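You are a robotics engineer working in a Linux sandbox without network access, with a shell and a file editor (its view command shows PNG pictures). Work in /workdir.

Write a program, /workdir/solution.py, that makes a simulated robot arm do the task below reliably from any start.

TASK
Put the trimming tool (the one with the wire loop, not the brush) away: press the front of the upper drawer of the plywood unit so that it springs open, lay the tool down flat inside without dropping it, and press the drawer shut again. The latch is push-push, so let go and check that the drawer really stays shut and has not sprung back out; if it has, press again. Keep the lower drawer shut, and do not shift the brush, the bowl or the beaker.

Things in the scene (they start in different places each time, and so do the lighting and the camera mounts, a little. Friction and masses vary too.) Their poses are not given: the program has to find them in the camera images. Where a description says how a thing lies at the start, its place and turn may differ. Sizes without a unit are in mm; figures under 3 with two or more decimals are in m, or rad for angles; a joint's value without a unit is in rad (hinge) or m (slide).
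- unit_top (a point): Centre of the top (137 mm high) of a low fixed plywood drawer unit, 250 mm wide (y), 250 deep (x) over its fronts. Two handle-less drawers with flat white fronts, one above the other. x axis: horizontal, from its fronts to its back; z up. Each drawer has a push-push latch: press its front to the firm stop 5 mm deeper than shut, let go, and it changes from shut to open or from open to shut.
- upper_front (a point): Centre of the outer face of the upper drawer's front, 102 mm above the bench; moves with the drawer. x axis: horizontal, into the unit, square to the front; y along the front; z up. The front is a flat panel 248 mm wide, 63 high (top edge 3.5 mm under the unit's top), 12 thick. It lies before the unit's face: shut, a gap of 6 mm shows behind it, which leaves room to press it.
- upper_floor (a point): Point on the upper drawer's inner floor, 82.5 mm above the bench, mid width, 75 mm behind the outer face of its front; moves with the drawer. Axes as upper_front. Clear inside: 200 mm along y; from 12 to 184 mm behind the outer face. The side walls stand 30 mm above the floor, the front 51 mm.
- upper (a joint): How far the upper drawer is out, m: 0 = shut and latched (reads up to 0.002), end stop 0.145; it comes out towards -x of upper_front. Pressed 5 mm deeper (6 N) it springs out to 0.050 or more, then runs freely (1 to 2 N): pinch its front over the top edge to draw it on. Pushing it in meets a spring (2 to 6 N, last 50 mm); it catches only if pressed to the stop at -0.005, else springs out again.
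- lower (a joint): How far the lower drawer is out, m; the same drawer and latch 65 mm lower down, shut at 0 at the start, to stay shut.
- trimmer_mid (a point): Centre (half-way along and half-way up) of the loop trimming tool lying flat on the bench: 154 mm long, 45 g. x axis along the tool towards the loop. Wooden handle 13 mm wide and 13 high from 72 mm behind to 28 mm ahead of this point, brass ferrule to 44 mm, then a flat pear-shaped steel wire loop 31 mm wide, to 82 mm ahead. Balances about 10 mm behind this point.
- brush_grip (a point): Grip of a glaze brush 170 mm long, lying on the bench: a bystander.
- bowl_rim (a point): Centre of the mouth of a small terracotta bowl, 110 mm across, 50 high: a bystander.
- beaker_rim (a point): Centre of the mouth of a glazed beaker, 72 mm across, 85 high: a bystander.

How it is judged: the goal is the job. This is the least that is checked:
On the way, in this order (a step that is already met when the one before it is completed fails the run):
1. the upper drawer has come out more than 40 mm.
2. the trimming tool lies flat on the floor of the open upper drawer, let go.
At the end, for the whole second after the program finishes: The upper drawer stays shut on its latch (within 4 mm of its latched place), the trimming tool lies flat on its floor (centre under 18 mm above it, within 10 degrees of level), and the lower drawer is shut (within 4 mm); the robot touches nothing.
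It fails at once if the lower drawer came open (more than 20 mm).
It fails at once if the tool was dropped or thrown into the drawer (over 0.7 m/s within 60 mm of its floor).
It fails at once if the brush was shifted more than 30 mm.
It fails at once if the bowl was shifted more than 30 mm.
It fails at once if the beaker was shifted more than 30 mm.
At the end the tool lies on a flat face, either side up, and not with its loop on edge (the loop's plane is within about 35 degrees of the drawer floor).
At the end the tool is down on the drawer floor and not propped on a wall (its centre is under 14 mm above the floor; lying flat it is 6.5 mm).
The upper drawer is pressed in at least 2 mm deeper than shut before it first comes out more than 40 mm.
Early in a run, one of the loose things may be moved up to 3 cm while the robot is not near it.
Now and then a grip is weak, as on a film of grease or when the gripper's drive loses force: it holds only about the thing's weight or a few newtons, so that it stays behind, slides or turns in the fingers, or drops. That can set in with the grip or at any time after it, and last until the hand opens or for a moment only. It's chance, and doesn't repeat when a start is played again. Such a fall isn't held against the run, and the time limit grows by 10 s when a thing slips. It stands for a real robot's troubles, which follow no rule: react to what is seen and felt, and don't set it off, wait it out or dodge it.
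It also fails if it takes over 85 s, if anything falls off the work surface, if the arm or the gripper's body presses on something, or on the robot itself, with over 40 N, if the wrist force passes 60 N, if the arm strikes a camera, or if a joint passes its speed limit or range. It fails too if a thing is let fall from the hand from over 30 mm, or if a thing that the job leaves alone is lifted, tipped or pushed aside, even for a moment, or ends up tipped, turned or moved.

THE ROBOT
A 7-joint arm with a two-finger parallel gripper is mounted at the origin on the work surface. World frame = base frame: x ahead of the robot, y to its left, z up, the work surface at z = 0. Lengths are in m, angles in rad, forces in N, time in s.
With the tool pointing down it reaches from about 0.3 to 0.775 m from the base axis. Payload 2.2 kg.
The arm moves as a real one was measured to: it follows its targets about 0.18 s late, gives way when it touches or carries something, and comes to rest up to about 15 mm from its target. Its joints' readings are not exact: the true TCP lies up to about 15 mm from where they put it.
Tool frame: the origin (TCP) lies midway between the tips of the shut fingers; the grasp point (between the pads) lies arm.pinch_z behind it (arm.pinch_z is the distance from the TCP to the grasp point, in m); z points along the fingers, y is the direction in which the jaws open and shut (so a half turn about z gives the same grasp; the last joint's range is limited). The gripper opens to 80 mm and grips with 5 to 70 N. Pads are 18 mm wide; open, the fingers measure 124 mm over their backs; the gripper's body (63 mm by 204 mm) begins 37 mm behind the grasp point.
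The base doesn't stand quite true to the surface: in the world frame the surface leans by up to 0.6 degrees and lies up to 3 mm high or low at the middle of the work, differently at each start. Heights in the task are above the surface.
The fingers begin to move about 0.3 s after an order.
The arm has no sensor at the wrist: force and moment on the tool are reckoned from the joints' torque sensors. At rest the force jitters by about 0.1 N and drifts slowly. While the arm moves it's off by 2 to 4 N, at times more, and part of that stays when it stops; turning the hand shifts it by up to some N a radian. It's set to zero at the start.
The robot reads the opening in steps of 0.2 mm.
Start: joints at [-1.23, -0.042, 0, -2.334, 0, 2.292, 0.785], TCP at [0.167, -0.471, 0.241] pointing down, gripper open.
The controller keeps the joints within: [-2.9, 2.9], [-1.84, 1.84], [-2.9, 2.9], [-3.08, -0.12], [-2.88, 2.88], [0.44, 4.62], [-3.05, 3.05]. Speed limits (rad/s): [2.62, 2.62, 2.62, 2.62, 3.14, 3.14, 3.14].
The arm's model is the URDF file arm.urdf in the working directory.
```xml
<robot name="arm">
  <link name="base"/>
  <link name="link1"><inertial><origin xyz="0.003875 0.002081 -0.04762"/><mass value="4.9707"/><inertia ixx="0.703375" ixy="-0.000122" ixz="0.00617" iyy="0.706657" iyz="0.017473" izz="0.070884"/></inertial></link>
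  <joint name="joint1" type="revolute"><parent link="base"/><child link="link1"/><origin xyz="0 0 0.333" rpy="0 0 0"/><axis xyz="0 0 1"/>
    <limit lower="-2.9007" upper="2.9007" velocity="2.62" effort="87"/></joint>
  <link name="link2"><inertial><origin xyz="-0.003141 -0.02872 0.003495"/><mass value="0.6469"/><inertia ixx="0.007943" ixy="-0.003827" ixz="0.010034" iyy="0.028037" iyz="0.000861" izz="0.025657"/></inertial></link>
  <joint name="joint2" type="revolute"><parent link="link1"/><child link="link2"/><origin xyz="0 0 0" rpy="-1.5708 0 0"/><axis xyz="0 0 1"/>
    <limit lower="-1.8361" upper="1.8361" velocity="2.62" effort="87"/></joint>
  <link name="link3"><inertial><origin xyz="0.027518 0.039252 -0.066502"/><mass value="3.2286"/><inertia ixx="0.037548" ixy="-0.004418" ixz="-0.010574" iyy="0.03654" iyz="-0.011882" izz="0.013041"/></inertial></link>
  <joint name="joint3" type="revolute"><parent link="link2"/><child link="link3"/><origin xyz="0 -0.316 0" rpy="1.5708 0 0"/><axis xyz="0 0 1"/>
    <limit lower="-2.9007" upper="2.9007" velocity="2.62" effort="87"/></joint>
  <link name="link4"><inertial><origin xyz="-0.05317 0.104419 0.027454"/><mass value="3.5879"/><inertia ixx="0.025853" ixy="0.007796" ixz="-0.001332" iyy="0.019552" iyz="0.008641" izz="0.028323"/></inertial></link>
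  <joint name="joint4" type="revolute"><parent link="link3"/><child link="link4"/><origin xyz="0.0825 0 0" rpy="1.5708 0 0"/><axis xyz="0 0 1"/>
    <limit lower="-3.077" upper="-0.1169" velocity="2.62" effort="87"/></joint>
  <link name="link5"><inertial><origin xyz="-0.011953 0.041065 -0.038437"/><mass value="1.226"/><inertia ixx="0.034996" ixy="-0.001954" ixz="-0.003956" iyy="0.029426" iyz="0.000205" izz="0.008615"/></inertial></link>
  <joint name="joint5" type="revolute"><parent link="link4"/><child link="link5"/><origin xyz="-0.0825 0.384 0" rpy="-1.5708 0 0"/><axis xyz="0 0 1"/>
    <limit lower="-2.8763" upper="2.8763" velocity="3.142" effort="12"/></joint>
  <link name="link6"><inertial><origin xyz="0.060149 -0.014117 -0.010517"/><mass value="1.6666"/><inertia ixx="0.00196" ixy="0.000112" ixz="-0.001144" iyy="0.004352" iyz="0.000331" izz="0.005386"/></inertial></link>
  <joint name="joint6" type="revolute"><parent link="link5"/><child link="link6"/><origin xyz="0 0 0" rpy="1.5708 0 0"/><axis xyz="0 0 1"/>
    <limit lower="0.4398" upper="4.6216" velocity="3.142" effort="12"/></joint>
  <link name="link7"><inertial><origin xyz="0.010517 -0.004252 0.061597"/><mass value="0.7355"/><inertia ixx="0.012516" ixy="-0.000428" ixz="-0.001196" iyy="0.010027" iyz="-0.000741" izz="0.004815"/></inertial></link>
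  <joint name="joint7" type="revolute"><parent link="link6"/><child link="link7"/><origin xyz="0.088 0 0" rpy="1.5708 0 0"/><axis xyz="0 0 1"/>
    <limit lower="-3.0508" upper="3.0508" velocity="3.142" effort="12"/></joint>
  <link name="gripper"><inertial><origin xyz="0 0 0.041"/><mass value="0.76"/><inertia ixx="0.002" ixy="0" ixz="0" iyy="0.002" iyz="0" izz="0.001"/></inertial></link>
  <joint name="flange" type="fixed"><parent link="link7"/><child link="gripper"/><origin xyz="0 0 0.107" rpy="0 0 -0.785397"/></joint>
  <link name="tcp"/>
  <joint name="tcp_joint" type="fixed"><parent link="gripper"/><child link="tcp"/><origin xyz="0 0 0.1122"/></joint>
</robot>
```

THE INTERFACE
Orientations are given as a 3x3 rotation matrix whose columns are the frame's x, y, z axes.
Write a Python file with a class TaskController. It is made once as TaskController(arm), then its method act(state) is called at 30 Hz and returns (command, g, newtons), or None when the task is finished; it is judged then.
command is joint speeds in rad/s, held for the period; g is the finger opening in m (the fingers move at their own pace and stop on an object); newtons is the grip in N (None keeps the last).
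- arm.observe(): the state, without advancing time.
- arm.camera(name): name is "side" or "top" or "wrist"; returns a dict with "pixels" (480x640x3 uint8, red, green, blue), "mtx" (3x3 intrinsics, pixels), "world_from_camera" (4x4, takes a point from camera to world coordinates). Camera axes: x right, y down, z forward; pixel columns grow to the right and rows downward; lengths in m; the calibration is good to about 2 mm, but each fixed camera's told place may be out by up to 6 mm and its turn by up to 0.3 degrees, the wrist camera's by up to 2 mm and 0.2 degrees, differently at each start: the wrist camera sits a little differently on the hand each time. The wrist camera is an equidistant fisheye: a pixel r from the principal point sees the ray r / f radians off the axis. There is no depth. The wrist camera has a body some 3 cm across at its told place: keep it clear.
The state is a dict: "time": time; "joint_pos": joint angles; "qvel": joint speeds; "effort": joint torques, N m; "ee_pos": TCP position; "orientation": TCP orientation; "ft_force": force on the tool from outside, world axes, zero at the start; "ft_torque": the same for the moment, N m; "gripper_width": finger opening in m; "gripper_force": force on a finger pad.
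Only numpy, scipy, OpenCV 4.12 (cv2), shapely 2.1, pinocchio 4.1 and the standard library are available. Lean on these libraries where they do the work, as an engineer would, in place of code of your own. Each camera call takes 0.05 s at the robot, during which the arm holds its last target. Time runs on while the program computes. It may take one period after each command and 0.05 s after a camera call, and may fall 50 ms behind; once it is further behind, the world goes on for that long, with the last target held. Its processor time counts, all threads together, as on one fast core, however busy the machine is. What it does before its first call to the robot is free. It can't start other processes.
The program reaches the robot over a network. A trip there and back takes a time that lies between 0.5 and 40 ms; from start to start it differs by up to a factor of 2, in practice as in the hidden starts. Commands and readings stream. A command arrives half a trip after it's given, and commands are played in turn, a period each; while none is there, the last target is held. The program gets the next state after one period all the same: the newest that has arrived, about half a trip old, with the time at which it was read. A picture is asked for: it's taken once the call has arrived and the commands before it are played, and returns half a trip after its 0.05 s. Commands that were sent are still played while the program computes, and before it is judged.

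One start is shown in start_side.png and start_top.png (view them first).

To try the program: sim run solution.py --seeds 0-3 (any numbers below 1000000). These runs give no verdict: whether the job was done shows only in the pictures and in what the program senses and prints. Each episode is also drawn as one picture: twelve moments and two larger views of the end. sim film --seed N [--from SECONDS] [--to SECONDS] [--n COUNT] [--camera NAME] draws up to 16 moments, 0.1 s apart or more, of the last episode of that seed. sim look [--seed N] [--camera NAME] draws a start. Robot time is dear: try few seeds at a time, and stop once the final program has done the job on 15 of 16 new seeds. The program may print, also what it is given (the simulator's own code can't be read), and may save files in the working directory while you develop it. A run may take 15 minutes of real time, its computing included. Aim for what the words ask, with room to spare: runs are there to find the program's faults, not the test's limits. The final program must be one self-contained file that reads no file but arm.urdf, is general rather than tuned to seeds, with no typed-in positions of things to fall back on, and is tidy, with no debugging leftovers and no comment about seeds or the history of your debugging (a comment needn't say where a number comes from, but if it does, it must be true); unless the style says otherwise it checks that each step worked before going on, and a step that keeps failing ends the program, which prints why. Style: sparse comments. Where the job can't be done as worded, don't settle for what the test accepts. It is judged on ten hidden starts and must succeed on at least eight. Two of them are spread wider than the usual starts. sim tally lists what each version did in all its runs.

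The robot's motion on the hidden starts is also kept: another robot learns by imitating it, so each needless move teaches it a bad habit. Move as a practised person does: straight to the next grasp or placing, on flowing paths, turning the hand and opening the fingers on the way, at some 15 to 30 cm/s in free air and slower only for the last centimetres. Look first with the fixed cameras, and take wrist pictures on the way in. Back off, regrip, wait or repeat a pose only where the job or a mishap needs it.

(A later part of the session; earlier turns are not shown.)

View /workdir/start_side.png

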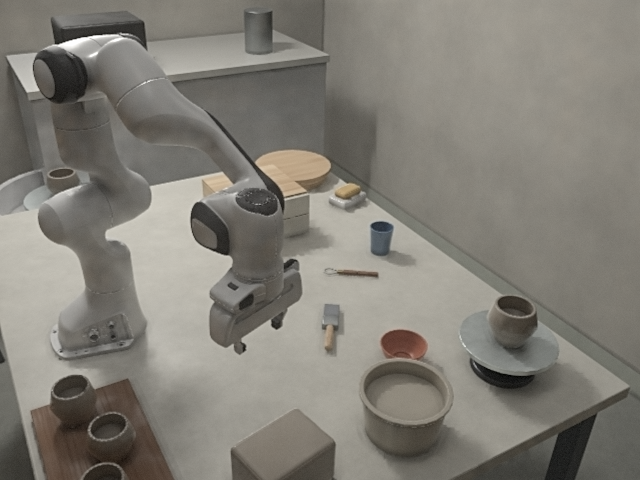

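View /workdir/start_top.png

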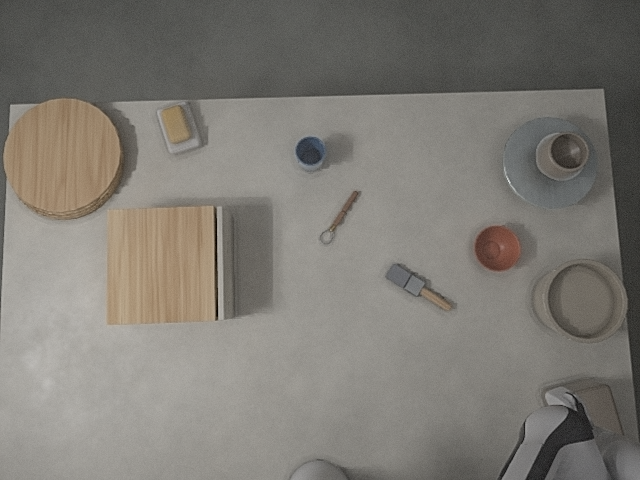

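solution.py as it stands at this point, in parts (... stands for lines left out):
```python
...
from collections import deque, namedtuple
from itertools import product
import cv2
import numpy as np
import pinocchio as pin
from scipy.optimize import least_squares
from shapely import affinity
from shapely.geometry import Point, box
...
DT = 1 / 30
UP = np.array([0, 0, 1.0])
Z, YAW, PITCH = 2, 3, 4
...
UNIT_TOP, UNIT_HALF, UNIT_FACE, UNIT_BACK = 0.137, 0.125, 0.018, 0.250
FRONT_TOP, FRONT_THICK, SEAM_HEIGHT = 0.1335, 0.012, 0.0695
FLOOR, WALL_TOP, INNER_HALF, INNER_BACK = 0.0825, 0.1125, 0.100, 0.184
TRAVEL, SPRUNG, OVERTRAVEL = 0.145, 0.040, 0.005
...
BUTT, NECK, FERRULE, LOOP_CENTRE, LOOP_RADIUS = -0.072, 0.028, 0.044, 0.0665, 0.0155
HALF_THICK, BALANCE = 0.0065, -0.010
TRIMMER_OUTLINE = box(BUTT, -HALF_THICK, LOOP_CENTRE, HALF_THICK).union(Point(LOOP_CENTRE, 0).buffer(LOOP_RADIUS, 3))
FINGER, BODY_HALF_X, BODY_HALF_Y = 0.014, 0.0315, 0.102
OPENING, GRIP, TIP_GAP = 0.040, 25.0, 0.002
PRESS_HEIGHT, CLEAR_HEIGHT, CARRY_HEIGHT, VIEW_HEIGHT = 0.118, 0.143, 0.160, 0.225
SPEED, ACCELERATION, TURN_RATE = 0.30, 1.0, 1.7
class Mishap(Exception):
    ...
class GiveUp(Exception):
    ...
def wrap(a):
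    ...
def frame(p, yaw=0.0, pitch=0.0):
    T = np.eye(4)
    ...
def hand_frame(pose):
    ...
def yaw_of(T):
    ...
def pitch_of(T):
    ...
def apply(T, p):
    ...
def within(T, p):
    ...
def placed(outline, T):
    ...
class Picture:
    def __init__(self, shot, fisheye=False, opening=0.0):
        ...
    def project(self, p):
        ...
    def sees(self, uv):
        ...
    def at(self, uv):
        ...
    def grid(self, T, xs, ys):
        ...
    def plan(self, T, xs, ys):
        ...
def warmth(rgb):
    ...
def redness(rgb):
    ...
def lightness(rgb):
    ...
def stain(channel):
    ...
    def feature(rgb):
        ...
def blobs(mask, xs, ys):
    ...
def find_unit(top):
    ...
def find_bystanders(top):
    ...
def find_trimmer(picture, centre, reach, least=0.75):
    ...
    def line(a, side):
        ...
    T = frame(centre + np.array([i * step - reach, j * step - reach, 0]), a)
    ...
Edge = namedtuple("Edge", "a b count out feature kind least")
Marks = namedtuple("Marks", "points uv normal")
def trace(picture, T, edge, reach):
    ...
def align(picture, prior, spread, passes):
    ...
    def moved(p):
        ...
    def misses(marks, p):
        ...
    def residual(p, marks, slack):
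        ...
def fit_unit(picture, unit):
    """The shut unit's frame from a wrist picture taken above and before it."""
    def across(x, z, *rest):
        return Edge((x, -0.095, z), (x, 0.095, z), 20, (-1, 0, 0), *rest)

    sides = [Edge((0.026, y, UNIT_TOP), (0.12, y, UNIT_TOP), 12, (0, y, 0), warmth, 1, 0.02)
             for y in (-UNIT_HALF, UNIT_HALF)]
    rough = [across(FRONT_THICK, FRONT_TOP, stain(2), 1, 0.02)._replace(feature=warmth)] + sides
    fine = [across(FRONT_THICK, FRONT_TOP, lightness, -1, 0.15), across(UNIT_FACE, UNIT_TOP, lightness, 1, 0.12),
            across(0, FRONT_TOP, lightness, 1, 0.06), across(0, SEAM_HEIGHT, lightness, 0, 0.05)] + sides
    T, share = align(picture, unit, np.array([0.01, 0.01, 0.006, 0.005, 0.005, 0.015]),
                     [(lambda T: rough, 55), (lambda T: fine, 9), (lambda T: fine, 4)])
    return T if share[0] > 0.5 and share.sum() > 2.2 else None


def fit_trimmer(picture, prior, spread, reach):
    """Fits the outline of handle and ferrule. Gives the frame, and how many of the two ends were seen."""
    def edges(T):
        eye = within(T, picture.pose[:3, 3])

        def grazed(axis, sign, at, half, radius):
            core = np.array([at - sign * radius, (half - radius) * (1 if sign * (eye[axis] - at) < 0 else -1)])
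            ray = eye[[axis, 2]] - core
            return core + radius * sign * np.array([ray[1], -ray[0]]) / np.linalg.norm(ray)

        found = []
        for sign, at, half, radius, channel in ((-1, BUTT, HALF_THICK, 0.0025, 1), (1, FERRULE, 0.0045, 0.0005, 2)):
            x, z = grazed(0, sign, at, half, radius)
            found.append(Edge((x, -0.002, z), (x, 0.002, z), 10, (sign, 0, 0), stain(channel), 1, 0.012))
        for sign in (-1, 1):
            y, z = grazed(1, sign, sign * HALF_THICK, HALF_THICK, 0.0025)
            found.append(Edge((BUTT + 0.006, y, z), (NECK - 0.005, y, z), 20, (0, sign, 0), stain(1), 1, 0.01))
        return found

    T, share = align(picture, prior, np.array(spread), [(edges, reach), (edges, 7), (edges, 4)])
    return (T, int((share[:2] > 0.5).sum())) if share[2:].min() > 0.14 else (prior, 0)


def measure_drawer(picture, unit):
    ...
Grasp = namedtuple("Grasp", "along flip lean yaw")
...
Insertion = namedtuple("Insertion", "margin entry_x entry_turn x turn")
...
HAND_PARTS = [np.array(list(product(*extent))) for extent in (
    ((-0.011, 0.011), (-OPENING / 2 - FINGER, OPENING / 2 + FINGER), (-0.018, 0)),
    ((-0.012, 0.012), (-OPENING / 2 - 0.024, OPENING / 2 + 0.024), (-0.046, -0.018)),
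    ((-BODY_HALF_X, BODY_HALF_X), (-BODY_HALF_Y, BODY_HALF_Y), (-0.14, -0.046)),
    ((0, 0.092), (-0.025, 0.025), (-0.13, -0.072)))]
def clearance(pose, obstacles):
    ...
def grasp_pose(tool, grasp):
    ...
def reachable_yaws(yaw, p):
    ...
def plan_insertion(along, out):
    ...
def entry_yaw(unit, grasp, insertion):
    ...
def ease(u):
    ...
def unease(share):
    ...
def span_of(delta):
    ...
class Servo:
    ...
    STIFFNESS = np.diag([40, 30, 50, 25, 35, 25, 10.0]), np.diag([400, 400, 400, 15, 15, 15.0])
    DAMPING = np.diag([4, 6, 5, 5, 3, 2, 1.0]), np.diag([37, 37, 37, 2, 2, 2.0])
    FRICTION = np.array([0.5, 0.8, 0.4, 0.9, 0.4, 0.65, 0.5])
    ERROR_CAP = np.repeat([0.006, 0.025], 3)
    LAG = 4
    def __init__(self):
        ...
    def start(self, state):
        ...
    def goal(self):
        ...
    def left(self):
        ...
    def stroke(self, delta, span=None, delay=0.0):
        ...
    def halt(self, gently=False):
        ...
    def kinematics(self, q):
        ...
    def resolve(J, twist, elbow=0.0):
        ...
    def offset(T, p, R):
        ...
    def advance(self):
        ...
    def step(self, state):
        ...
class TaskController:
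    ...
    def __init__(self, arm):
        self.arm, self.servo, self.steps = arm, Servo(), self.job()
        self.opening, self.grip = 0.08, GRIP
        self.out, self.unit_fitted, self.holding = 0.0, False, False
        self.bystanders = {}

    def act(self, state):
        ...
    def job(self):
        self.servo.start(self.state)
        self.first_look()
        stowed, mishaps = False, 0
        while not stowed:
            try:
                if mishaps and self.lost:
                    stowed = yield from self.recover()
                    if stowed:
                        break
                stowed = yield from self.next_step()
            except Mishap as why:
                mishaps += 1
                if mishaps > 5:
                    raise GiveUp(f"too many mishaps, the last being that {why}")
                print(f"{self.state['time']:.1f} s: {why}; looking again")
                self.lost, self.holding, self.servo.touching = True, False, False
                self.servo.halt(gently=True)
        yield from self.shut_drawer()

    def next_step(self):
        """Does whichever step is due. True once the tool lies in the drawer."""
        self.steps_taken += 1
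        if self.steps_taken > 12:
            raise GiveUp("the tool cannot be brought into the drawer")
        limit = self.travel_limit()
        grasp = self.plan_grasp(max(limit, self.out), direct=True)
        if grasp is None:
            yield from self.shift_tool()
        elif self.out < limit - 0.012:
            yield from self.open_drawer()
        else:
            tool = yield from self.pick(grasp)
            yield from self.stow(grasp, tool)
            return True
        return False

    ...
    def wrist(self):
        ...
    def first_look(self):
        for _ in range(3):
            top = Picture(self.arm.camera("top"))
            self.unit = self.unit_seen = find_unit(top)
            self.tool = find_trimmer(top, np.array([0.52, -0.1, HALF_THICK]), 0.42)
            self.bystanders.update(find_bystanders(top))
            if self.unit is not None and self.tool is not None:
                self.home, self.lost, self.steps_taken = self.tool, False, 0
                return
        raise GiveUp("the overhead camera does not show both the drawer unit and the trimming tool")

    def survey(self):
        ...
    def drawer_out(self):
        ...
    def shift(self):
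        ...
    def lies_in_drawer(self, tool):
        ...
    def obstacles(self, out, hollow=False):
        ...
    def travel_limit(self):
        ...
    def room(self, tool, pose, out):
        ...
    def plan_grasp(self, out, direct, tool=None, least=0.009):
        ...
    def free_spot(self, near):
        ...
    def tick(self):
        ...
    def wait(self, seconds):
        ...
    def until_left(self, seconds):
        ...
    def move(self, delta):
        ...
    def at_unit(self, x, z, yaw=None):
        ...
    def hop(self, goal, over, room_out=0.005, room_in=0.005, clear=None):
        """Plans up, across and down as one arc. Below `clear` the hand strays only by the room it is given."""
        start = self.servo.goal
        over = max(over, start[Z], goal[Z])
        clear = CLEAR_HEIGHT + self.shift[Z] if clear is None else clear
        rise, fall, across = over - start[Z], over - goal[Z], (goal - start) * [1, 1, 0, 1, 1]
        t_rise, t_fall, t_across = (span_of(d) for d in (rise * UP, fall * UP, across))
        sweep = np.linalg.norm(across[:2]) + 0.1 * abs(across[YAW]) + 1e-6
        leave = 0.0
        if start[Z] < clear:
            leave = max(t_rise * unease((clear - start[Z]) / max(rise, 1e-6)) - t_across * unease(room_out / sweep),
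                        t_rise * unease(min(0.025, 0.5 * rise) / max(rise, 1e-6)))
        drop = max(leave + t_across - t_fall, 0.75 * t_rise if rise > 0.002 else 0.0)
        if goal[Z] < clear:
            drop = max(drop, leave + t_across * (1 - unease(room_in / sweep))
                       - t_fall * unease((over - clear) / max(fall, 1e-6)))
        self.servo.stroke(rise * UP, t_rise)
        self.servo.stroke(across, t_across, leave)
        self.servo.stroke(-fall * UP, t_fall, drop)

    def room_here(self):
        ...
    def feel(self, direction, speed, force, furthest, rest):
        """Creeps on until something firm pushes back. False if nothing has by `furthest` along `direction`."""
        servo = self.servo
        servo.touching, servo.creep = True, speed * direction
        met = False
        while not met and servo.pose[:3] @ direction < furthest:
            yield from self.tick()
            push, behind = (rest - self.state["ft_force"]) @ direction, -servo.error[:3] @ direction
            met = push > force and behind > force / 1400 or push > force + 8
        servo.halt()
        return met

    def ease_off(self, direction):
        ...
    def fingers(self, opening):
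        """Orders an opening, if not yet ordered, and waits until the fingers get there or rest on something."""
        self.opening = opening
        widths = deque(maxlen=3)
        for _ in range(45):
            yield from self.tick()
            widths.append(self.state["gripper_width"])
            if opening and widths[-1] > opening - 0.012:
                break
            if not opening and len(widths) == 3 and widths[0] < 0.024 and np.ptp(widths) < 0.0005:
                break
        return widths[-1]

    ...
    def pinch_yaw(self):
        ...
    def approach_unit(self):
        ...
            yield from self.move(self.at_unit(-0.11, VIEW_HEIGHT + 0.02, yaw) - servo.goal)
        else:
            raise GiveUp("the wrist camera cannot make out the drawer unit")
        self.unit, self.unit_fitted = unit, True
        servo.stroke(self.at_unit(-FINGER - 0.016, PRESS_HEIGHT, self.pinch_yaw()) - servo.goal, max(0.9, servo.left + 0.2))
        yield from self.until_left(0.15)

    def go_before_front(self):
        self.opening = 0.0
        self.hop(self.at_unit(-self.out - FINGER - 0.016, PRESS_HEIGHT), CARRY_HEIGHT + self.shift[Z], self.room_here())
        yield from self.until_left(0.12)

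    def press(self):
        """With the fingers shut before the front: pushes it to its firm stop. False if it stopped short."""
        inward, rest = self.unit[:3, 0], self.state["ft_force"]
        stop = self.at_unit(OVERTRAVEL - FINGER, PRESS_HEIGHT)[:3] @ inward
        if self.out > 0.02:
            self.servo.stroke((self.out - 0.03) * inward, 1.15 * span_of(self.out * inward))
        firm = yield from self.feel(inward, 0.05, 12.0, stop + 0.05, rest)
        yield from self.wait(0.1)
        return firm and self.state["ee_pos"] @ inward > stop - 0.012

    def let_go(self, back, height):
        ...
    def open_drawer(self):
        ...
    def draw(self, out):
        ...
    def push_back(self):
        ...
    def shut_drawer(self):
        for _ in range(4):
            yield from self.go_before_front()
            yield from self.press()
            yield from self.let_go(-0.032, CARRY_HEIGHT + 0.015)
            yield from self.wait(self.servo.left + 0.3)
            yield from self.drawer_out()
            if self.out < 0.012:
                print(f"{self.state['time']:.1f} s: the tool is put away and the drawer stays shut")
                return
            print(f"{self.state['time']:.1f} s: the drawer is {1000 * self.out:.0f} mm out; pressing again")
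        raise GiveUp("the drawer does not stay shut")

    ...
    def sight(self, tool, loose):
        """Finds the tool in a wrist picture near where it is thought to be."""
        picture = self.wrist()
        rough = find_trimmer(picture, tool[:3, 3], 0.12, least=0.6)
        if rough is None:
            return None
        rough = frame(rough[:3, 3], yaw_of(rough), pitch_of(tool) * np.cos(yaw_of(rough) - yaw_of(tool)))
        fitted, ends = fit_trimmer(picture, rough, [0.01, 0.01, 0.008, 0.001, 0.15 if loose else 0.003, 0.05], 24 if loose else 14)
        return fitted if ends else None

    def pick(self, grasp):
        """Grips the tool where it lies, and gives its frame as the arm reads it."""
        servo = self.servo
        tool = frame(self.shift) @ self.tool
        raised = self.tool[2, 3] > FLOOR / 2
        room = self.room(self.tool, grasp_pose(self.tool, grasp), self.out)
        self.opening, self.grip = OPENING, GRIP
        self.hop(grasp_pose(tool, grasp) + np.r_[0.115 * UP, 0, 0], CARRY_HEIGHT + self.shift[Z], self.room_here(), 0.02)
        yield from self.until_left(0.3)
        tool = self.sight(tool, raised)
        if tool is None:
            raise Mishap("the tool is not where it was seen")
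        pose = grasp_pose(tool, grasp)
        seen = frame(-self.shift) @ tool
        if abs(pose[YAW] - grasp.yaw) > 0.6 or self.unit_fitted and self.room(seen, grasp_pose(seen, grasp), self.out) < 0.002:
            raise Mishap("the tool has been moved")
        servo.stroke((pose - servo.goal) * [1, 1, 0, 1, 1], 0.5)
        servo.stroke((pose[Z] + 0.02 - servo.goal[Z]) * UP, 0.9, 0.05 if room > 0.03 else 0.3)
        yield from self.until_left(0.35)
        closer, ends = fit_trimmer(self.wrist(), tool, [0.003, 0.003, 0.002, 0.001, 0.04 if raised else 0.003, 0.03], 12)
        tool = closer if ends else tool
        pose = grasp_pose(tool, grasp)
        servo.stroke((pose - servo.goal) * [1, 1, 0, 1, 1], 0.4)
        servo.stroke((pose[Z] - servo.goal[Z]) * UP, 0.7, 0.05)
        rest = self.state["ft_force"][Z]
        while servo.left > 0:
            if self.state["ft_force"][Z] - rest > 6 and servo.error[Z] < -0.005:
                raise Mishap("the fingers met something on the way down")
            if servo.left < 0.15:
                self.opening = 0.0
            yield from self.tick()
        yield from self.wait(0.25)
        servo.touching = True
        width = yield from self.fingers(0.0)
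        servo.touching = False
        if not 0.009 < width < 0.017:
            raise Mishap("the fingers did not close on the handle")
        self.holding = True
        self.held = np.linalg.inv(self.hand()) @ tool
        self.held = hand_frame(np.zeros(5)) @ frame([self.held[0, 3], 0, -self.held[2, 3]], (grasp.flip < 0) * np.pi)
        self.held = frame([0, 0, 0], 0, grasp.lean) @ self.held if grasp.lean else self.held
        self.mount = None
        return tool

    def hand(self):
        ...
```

```bash
cd /workdir; python3 - <<'E'
s=open('solution.py').read()
a=s.index("        self.held = np.linalg.inv(self.hand()) @ tool")
s=s[:a]+'''        if not raised:
            self.bench_shift = tool[:3, 3] - self.tool[:3, 3]

    def in_hand(self, grasp):
        """The fingertips' place in the tool's frame, or None if the tool no longer sits level in the hand."""
        picture = self.wrist()
        picture.pose = hand_frame(np.zeros(5)) @ self.mount
        expected = frame([0, 0, 0], (grasp.flip < 0) * np.pi) @ frame([-grasp.along, 0, HALF_THICK - TIP_GAP])
        held, ends = fit_trimmer(picture, expected, [0.006, 0.001, 0.0005, 0.001, 0.03, 0.01], 40)
        return within(held, np.zeros(3)) if ends and abs(pitch_of(held)) < np.radians(8) else None

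    def put_down(self, spot, grasp, low=False):
        servo = self.servo
        pose = grasp_pose(frame(self.bench_shift) @ spot, grasp)
        pose[YAW] = min(reachable_yaws(pose[YAW], pose), key=lambda a: abs(a - servo.goal[YAW]))
        above = pose + np.r_[0.012 * UP, 0, 0]
        if low:
            self.hop(above, pose[Z] + 0.025, clear=pose[Z] + 0.01)
        else:
            self.hop(above, CARRY_HEIGHT + self.shift[Z], self.room_here(), 0.015)
        yield from self.until_left(0.5)
        # A light grip lets a tool that hangs askew pivot flat as it touches down.
        self.grip = 8.0
        yield from self.until_left(0.1)
        yield from self.feel(-UP, 0.025, 2.5, 0.03 - pose[Z], self.state["ft_force"])
        yield from self.release()
        self.tool = spot

    def release(self):
        self.ease_off(-UP)
        self.holding = False
        yield from self.fingers(OPENING)
        self.grip, self.servo.touching = GRIP, False

    def shift_tool(self):
        """Moves a tool that cannot be taken straight into the open drawer to a place where it can."""
        on_bench = self.tool[2, 3] < FLOOR / 2
        grasp = self.plan_grasp(self.out, direct=False, least=0.005)
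        if grasp is None:
            if not on_bench or self.out < 0.07:
                raise GiveUp("there is no room for the hand around the tool")
            yield from self.push_back()
            return
        spot = self.free_spot(self.tool if on_bench else self.home)
        turn = wrap(yaw_of(spot) - yaw_of(self.tool))
        way = [frame(self.tool[:3, 3] * (1 - u) + spot[:3, 3] * u, yaw_of(self.tool) + u * turn)
               for u in np.linspace(0.15, 1, 7)]
        low = on_bench and all(
            self.room(T, grasp_pose(T, grasp), self.out) > 0.008
            and all(placed(TRIMMER_OUTLINE, T).distance(shape) > 0.008 for shape, _ in self.bystanders.values())
            for T in way) and any(abs(a - grasp.yaw - turn) < 0.1 for a in reachable_yaws(grasp.yaw + turn, spot[:3, 3]))
        yield from self.pick(grasp)
        yield from self.put_down(spot, grasp, low)

    def stow(self, grasp):
        servo = self.servo
        way = plan_insertion(grasp.along, self.out)
        yaw, side = entry_yaw(self.unit, grasp, way)
        square = yaw - side * way.entry_turn
        self.hop(self.at_unit(way.entry_x - self.out, CARRY_HEIGHT, yaw), 0, self.room_here())
        yield from self.until_left(0.4)
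        tip = self.in_hand(grasp)
        way = way if tip is None else plan_insertion(tip[0], self.out)
        if tip is None or way.margin < 0.003:
            yield from self.put_down(self.free_spot(self.home), grasp)
            raise Mishap("the tool moved in the fingers")

        floor = FLOOR + HALF_THICK + tip[2]
        entry = self.at_unit(way.entry_x - self.out, floor + 0.022, square + side * way.entry_turn)
        inside = self.at_unit(way.x - self.out, floor + 0.008, square + side * way.turn)
        turn = (inside - entry) * [1, 1, 0, 1, 1]
        servo.stroke((entry - servo.goal) * [1, 1, 0, 1, 1], 0.4)
        servo.stroke((entry[Z] - servo.goal[Z]) * UP, 0.75, 0.25)
        servo.stroke(turn, span_of(turn), 0.8)
        servo.stroke((inside[Z] - entry[Z]) * UP, 0.55, 0.35 + span_of(turn))
        rest, blocked = self.state["ft_force"], False
        while servo.left > 0.15 and not blocked:
            yield from self.tick()
            blocked = self.state["ft_force"][Z] - rest[Z] > 5 and servo.error[Z] < -0.006
        if not blocked:
            met = yield from self.feel(-UP, 0.025, 2.5, 0.03 - inside[Z], self.state["ft_force"])
            blocked = not met or within(self.unit, self.state["ee_pos"])[2] > floor + 0.008
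        if blocked:
            servo.halt()
            servo.touching = False
            yield from self.move(np.r_[entry[:2], max(entry[Z], servo.pose[Z] + 0.012), entry[3:]] - servo.goal)
            yield from self.put_down(self.free_spot(self.home), grasp)
            raise Mishap("the tool did not come down on the drawer's floor")
        tool = frame(self.state["ee_pos"], inside[YAW] + (grasp.flip < 0) * np.pi) @ frame(-tip)
        yield from self.release()

        self.go_before_front(room=0.03, shut=False)
        while servo.pose[Z] < tool[2, 3] + 0.055:
            yield from self.tick()
        tool, ends = fit_trimmer(self.wrist(), tool, [0.006, 0.006, 0.003, 0.001, 0.04, 0.05], 16)
        if not ends or not self.lies_in_drawer(tool):
            raise Mishap("the tool does not seem to lie flat in the drawer")

    def locate(self, picture, centre, reach, shift):
        """Searches a picture at each height that the tool can have come to rest at."""
        unit = frame(shift) @ self.unit_seen
        for support in (0.0, FLOOR + 0.01, UNIT_TOP):
            tool = find_trimmer(picture, np.r_[centre[:2], support + HALF_THICK + shift[Z]], reach, least=0.7)
            if tool is not None:
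                x, y, _ = within(unit, tool[:3, 3])
                spare = 0.025 if support else -0.005
                over = -self.out - spare < x < UNIT_BACK and abs(y) < UNIT_HALF + spare
                if support == (0.0 if not over else FLOOR + 0.01 if x < UNIT_FACE + 0.02 else UNIT_TOP):
                    return frame(self.shift - shift) @ tool
        return None

    def recover(self):
        """Finds the tool after a mishap. True if it already lies flat in the drawer."""
        servo = self.servo
        self.opening, self.grip = OPENING, GRIP
        yield from self.wait(0.15)
        yield from self.move(np.r_[0, 0, max(CARRY_HEIGHT + self.shift[Z] - servo.goal[Z], 0), 0, -servo.goal[PITCH]])
        tool = self.locate(self.wrist(), servo.goal, 0.24, self.shift)
        for attempt in range(3):
            top = Picture(self.arm.camera("top"))
            self.bystanders.update(find_bystanders(top))
            if tool is None:
                tool = self.locate(top, (0.52, -0.05), 0.45, np.zeros(3))
            if tool is not None:
                break
            if attempt == 2:
                raise GiveUp("the tool cannot be found")
            if attempt == 1 and self.out > 0.07:
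                yield from self.push_back()
            self.hop(0.25 * servo.goal + 0.75 * self.first_pose, VIEW_HEIGHT)
            yield from self.wait(servo.left)

        raised = tool[2, 3] - self.shift[Z] > FLOOR / 2
        if raised:
            yaw = servo.goal[YAW]
            view = apply(frame(tool[:3, 3], yaw), [-0.04, 0, 0.11])
            self.hop(np.r_[view, yaw, 0], view[Z])
            yield from self.wait(servo.left + 0.1)
            tool = self.sight(tool, loose=True)
            if tool is None:
                raise Mishap("the tool is not where it was seen")
        self.tool, self.lost = frame(-self.shift) @ tool, False
        return raised and self.lies_in_drawer(tool)
'''
def rep(a,b,n=1):
    global s
    assert s.count(a)>=1,a
    s=s.replace(a,b)
rep('''            tool = yield from self.pick(grasp)
            yield from self.stow(grasp, tool)''','''            yield from self.pick(grasp)
            yield from self.stow(grasp)''')
rep('"""Grips the tool where it lies, and gives its frame as the arm reads it."""\n        ','')
rep("across(FRONT_THICK, FRONT_TOP, stain(2), 1, 0.02)._replace(feature=warmth)","across(FRONT_THICK, FRONT_TOP, warmth, 1, 0.02)")
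rep('''        self.servo.start(self.state)
''','''        self.servo.start(self.state)
        self.first_pose = self.servo.pose
        hand = pin.SE3(self.state["orientation"], self.state["ee_pos"])
        self.mount = hand.inverse().homogeneous @ self.wrist().pose
''')
rep("        self.bystanders = {}\n","        self.bystanders, self.bench_shift = {}, np.zeros(3)\n        self.lost, self.steps_taken = False, 0\n")
rep("self.home, self.lost, self.steps_taken = self.tool, False, 0","self.home = self.tool")
rep('''                if mishaps and self.lost:
                    stowed = yield from self.recover()
                    if stowed:
                        break
                stowed = yield from self.next_step()
''','''                stowed = yield from (self.recover() if self.lost else self.next_step())
''')
rep('''    def go_before_front(self):
        self.opening = 0.0
        self.hop(self.at_unit(-self.out - FINGER - 0.016, PRESS_HEIGHT), CARRY_HEIGHT + self.shift[Z], self.room_here())
        yield from self.until_left(0.12)
''','''    def head_for_front(self, room):
        goal = self.at_unit(-self.out - FINGER - 0.016, PRESS_HEIGHT)
        if np.linalg.norm(goal - self.servo.goal) > 0.003:
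            self.hop(goal, CARRY_HEIGHT + self.shift[Z], room)

    def go_before_front(self):
        self.head_for_front(self.room_here())
        while self.servo.left > 0.12:
            if self.servo.pose[Z] > 0.06:
                self.opening = 0.0
            yield from self.tick()
''')
rep("self.go_before_front(room=0.03, shut=False)","self.head_for_front(0.03)")
rep('''pushes it to its firm stop. False if it stopped short."""''','''pushes it to its firm stop."""''')
rep("firm = yield from self.feel(inward","yield from self.feel(inward")
rep('''        yield from self.wait(0.1)
        return firm and self.state["ee_pos"] @ inward > stop - 0.012
''','')
rep('''        met = False
        while not met and''','''        met, trail = False, deque(maxlen=3)
        while not met and''')
rep('''            met = push > force and behind > force / 1400 or push > force + 8
''','''            trail.append(self.state["ee_pos"] @ direction)
            stalled = len(trail) == 3 and trail[-1] - trail[0] < 0.5 * speed * DT
            met = stalled and push > force and behind > force / 1200 or push > force + 10
''')
rep("if opening and widths[-1] > opening - 0.012:","if opening and widths[-1] > 0.018:")
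rep('''            print(f"{self.state['time']:.1f} s: the drawer is {1000 * self.out:.0f} mm out; pressing again")
''','''            print(f"{self.state['time']:.1f} s: the drawer has sprung back out; pressing again")
            yield from self.wait(0.3)
            yield from self.drawer_out()
''')
rep("min(0.025, 0.5 * rise)","min(0.035, 0.5 * rise)")
open('solution.py','w').write(s)
E
cat > dev/dbg.py <<'E'
exec(open('/workdir/solution.py').read())
import pickle,os,time
np.set_printoptions(precision=1,suppress=True,linewidth=200)
Base=TaskController
CUR=None
def say(*a): print('%.2f'%CUR.state['time'],*a)
def desc(T): return np.r_[T[:3,3]*1e3,np.degrees([yaw_of(T),pitch_of(T)])]
_ft,_md,_fu=fit_trimmer,measure_drawer,fit_unit
def fit_trimmer(p,prior,sp,r):
    T,n=_ft(p,prior,sp,r);say('fit_trimmer',desc(prior),'->',desc(T),n);CUR.fits.append((len(CUR.pics)-1,p.pose,prior,sp,r,T));return T,n
def measure_drawer(p,u):
    e=_md(p,u);say('drawer',e);return e
def fit_unit(p,u):
    T=_fu(p,u);say('unit',desc(u),None if T is None else desc(T));return T
class TaskController(Base):
    def __init__(s,arm):
        global CUR;CUR=s;s.log=[];s.pics=[];s.fits=[];s.slow=[]
        super().__init__(arm)
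    def wrist(s):
        p=super().wrist();s.pics.append((s.state['time'],p.rgb,p.K,p.pose,p.opening,getattr(s,'unit',None),s.out));return p
    def survey(s):
        a=s.tool;B=dict(s.bystanders);super().survey();say('survey',desc(s.tool)-desc(a),{k:round(1e3*B[k][0].centroid.distance(v[0].centroid)) for k,v in s.bystanders.items() if k in B})
    def feel(s,d,sp,f,far,rest):
        m=yield from super().feel(d,sp,f,far,rest);say('feel',m,'at',within(s.unit,s.state['ee_pos'])*1e3,'F',(rest-s.state['ft_force'])@s.unit[:3,:3]);return m
    def pick(s,g):
        say('pick',np.array([g.along*1e3,g.flip,np.degrees(g.lean),np.degrees(g.yaw)]),'room %.0f'%(1e3*s.room(s.tool,grasp_pose(s.tool,g),s.out)),'out %.0f'%(1e3*s.out));yield from super().pick(g);say('gripped',s.state['ee_pos']*1e3,s.state['gripper_width'],s.servo.error[:3]*1e3)
    def hook(s): pass
    def act(s,st):
        t=time.process_time()
        try:
            s.state=st;s.hook();r=super().act(st)
        except Exception:
            import traceback;print(traceback.format_exc());r=None
        t=time.process_time()-t
        if t>.06: s.slow.append((round(st['time'],1),round(t,2)))
        if r is None:
            print('slow',s.slow)
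            pickle.dump(dict(log=s.log,pics=s.pics,fits=s.fits,unit=s.unit),open('/workdir/data/r_%03d_%03d.pkl'%tuple(np.round(s.unit_seen[:2,3]*1e3)),'wb'));print('saved r_%03d_%03d'%tuple(np.round(s.unit_seen[:2,3]*1e3)))
        else: s.log.append((st,s.servo.pose.copy(),s.servo.error.copy(),r[0],r[1]))
        return r
E
sim run dev/dbg.py --seeds 2-3
```

```text
seed 2: ran (23.64 s, 0.08 s of it while the program computed)
  peaks (forces smoothed over 0.04 s; joint_speed as a share of its limit): {'wrist_N': 25.09, 'joint_speed': 0.43}
  printed:
    3.09 unit [482.3 185.9   0.   77.   -0. ] [487.7 182.2   4.4  78.7   0.3]
    5.28 feel True at [ -9.5   0.4 119.3] F [22.8 -3.8 -6.8]
    6.41 drawer 0.051999999999999866
    7.22 survey [14.6 11.   0.   0.4  0. ] {'beaker': 0, 'bowl': 0, 'brush': 1}
    8.74 feel True at [-139.5    4.   117.3] F [-22.6  -3.    6.7]
    9.01 survey [ 0.1 -0.6  0.  -0.1  0. ] {'beaker': 0, 'bowl': 0, 'brush': 1}
    9.18 pick [-10.    1.    0.  -68.9] room 55 out 145
    10.38 fit_trimmer [ 604.7 -115.2   10.9  -68.5    0. ] -> [ 605.5 -116.3   11.   -68.4    0. ] 2
    11.09 fit_trimmer [ 605.5 -116.3   11.   -68.4    0. ] -> [ 603.  -112.3    7.8  -68.1   -0. ] 2
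    12.53 gripped [ 602.9 -102.4    6.4] 0.012874 [-3.7 -0.7 -3.1]
    14.43 fit_trimmer [10.   0.   4.5  0.  -0. ] -> [ 8.7 -0.   4.5  0.  -0.2] 1
    17.07 feel True at [-57.8   0.7  84.4] F [  0.9  -6.7 -13. ]
    18.01 fit_trimmer [479.4 133.2  93.6  60.7  -0. ] -> [479.8 131.4  92.9  60.2   0.2] 2
    20.88 feel True at [ -5.4  -2.1 121.2] F [22.  -2.4 -5.3]
    22.25 drawer 0.0
    22.2 s: the tool is put away and the drawer stays shut
    slow [(0.0, 0.14)]
    saved r_482_186
seed 3: ran (23.95 s, 0.07 s of it while the program computed)
  peaks (forces smoothed over 0.04 s; joint_speed as a share of its limit): {'wrist_N': 22.68, 'joint_speed': 0.62}
  printed:
    3.11 unit [563.3 139.2   0.   92.7  -0. ] [575.9 137.9   3.8  93.9   0.6]
    5.42 feel True at [ -7.1   0.7 119.2] F [22.3 -2.8 -1.6]
    6.59 drawer 0.050999999999999865
    7.40 survey [21.  -6.7  0.   0.4  0. ] {'beaker': 0, 'bowl': 1, 'brush': 0}
    8.92 feel True at [-138.4    3.4  117.1] F [-17.1  -1.6   0.6]
    9.18 survey [0. 0. 0. 0. 0.] {'beaker': 0, 'bowl': 0, 'brush': 0}
    9.36 pick [-10.   -1.    0.   90.3] room 59 out 145
    10.72 fit_trimmer [ 627.2 -173.1   10.3  -89.5    0. ] -> [ 627.4 -171.8   14.1  -89.8   -0. ] 2
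    11.44 fit_trimmer [ 627.4 -171.8   14.1  -89.8   -0. ] -> [ 625.9 -169.3   13.9  -89.2   -0.1] 2
    12.89 gripped [ 626.7 -158.     9.7] 0.012717 [-0.9 -1.3 -0.4]
    14.96 fit_trimmer [-10.    0.    4.5 180.   -0. ] -> [ -9.6   0.1   4.2 179.9  -3.1] 1
    17.31 feel True at [-59.8   0.4  87.2] F [ -1.6  -4.3 -14.9]
    18.24 fit_trimmer [575.5  88.9  95.3 111.9  -0. ] -> [577.3  88.   90.6 111.8  -3.6] 2
    21.19 feel False at [ -4.5  -3.4 121.2] F [18.6  1.4 -2.1]
    22.56 drawer 0.0
    22.6 s: the tool is put away and the drawer stays shut
    slow [(0.0, 0.14)]
    saved r_563_139
seed 2 drawn, picture: /workdir/pics/film_31_2.png
seed 3 drawn, picture: /workdir/pics/film_31_3.png
2 run
```

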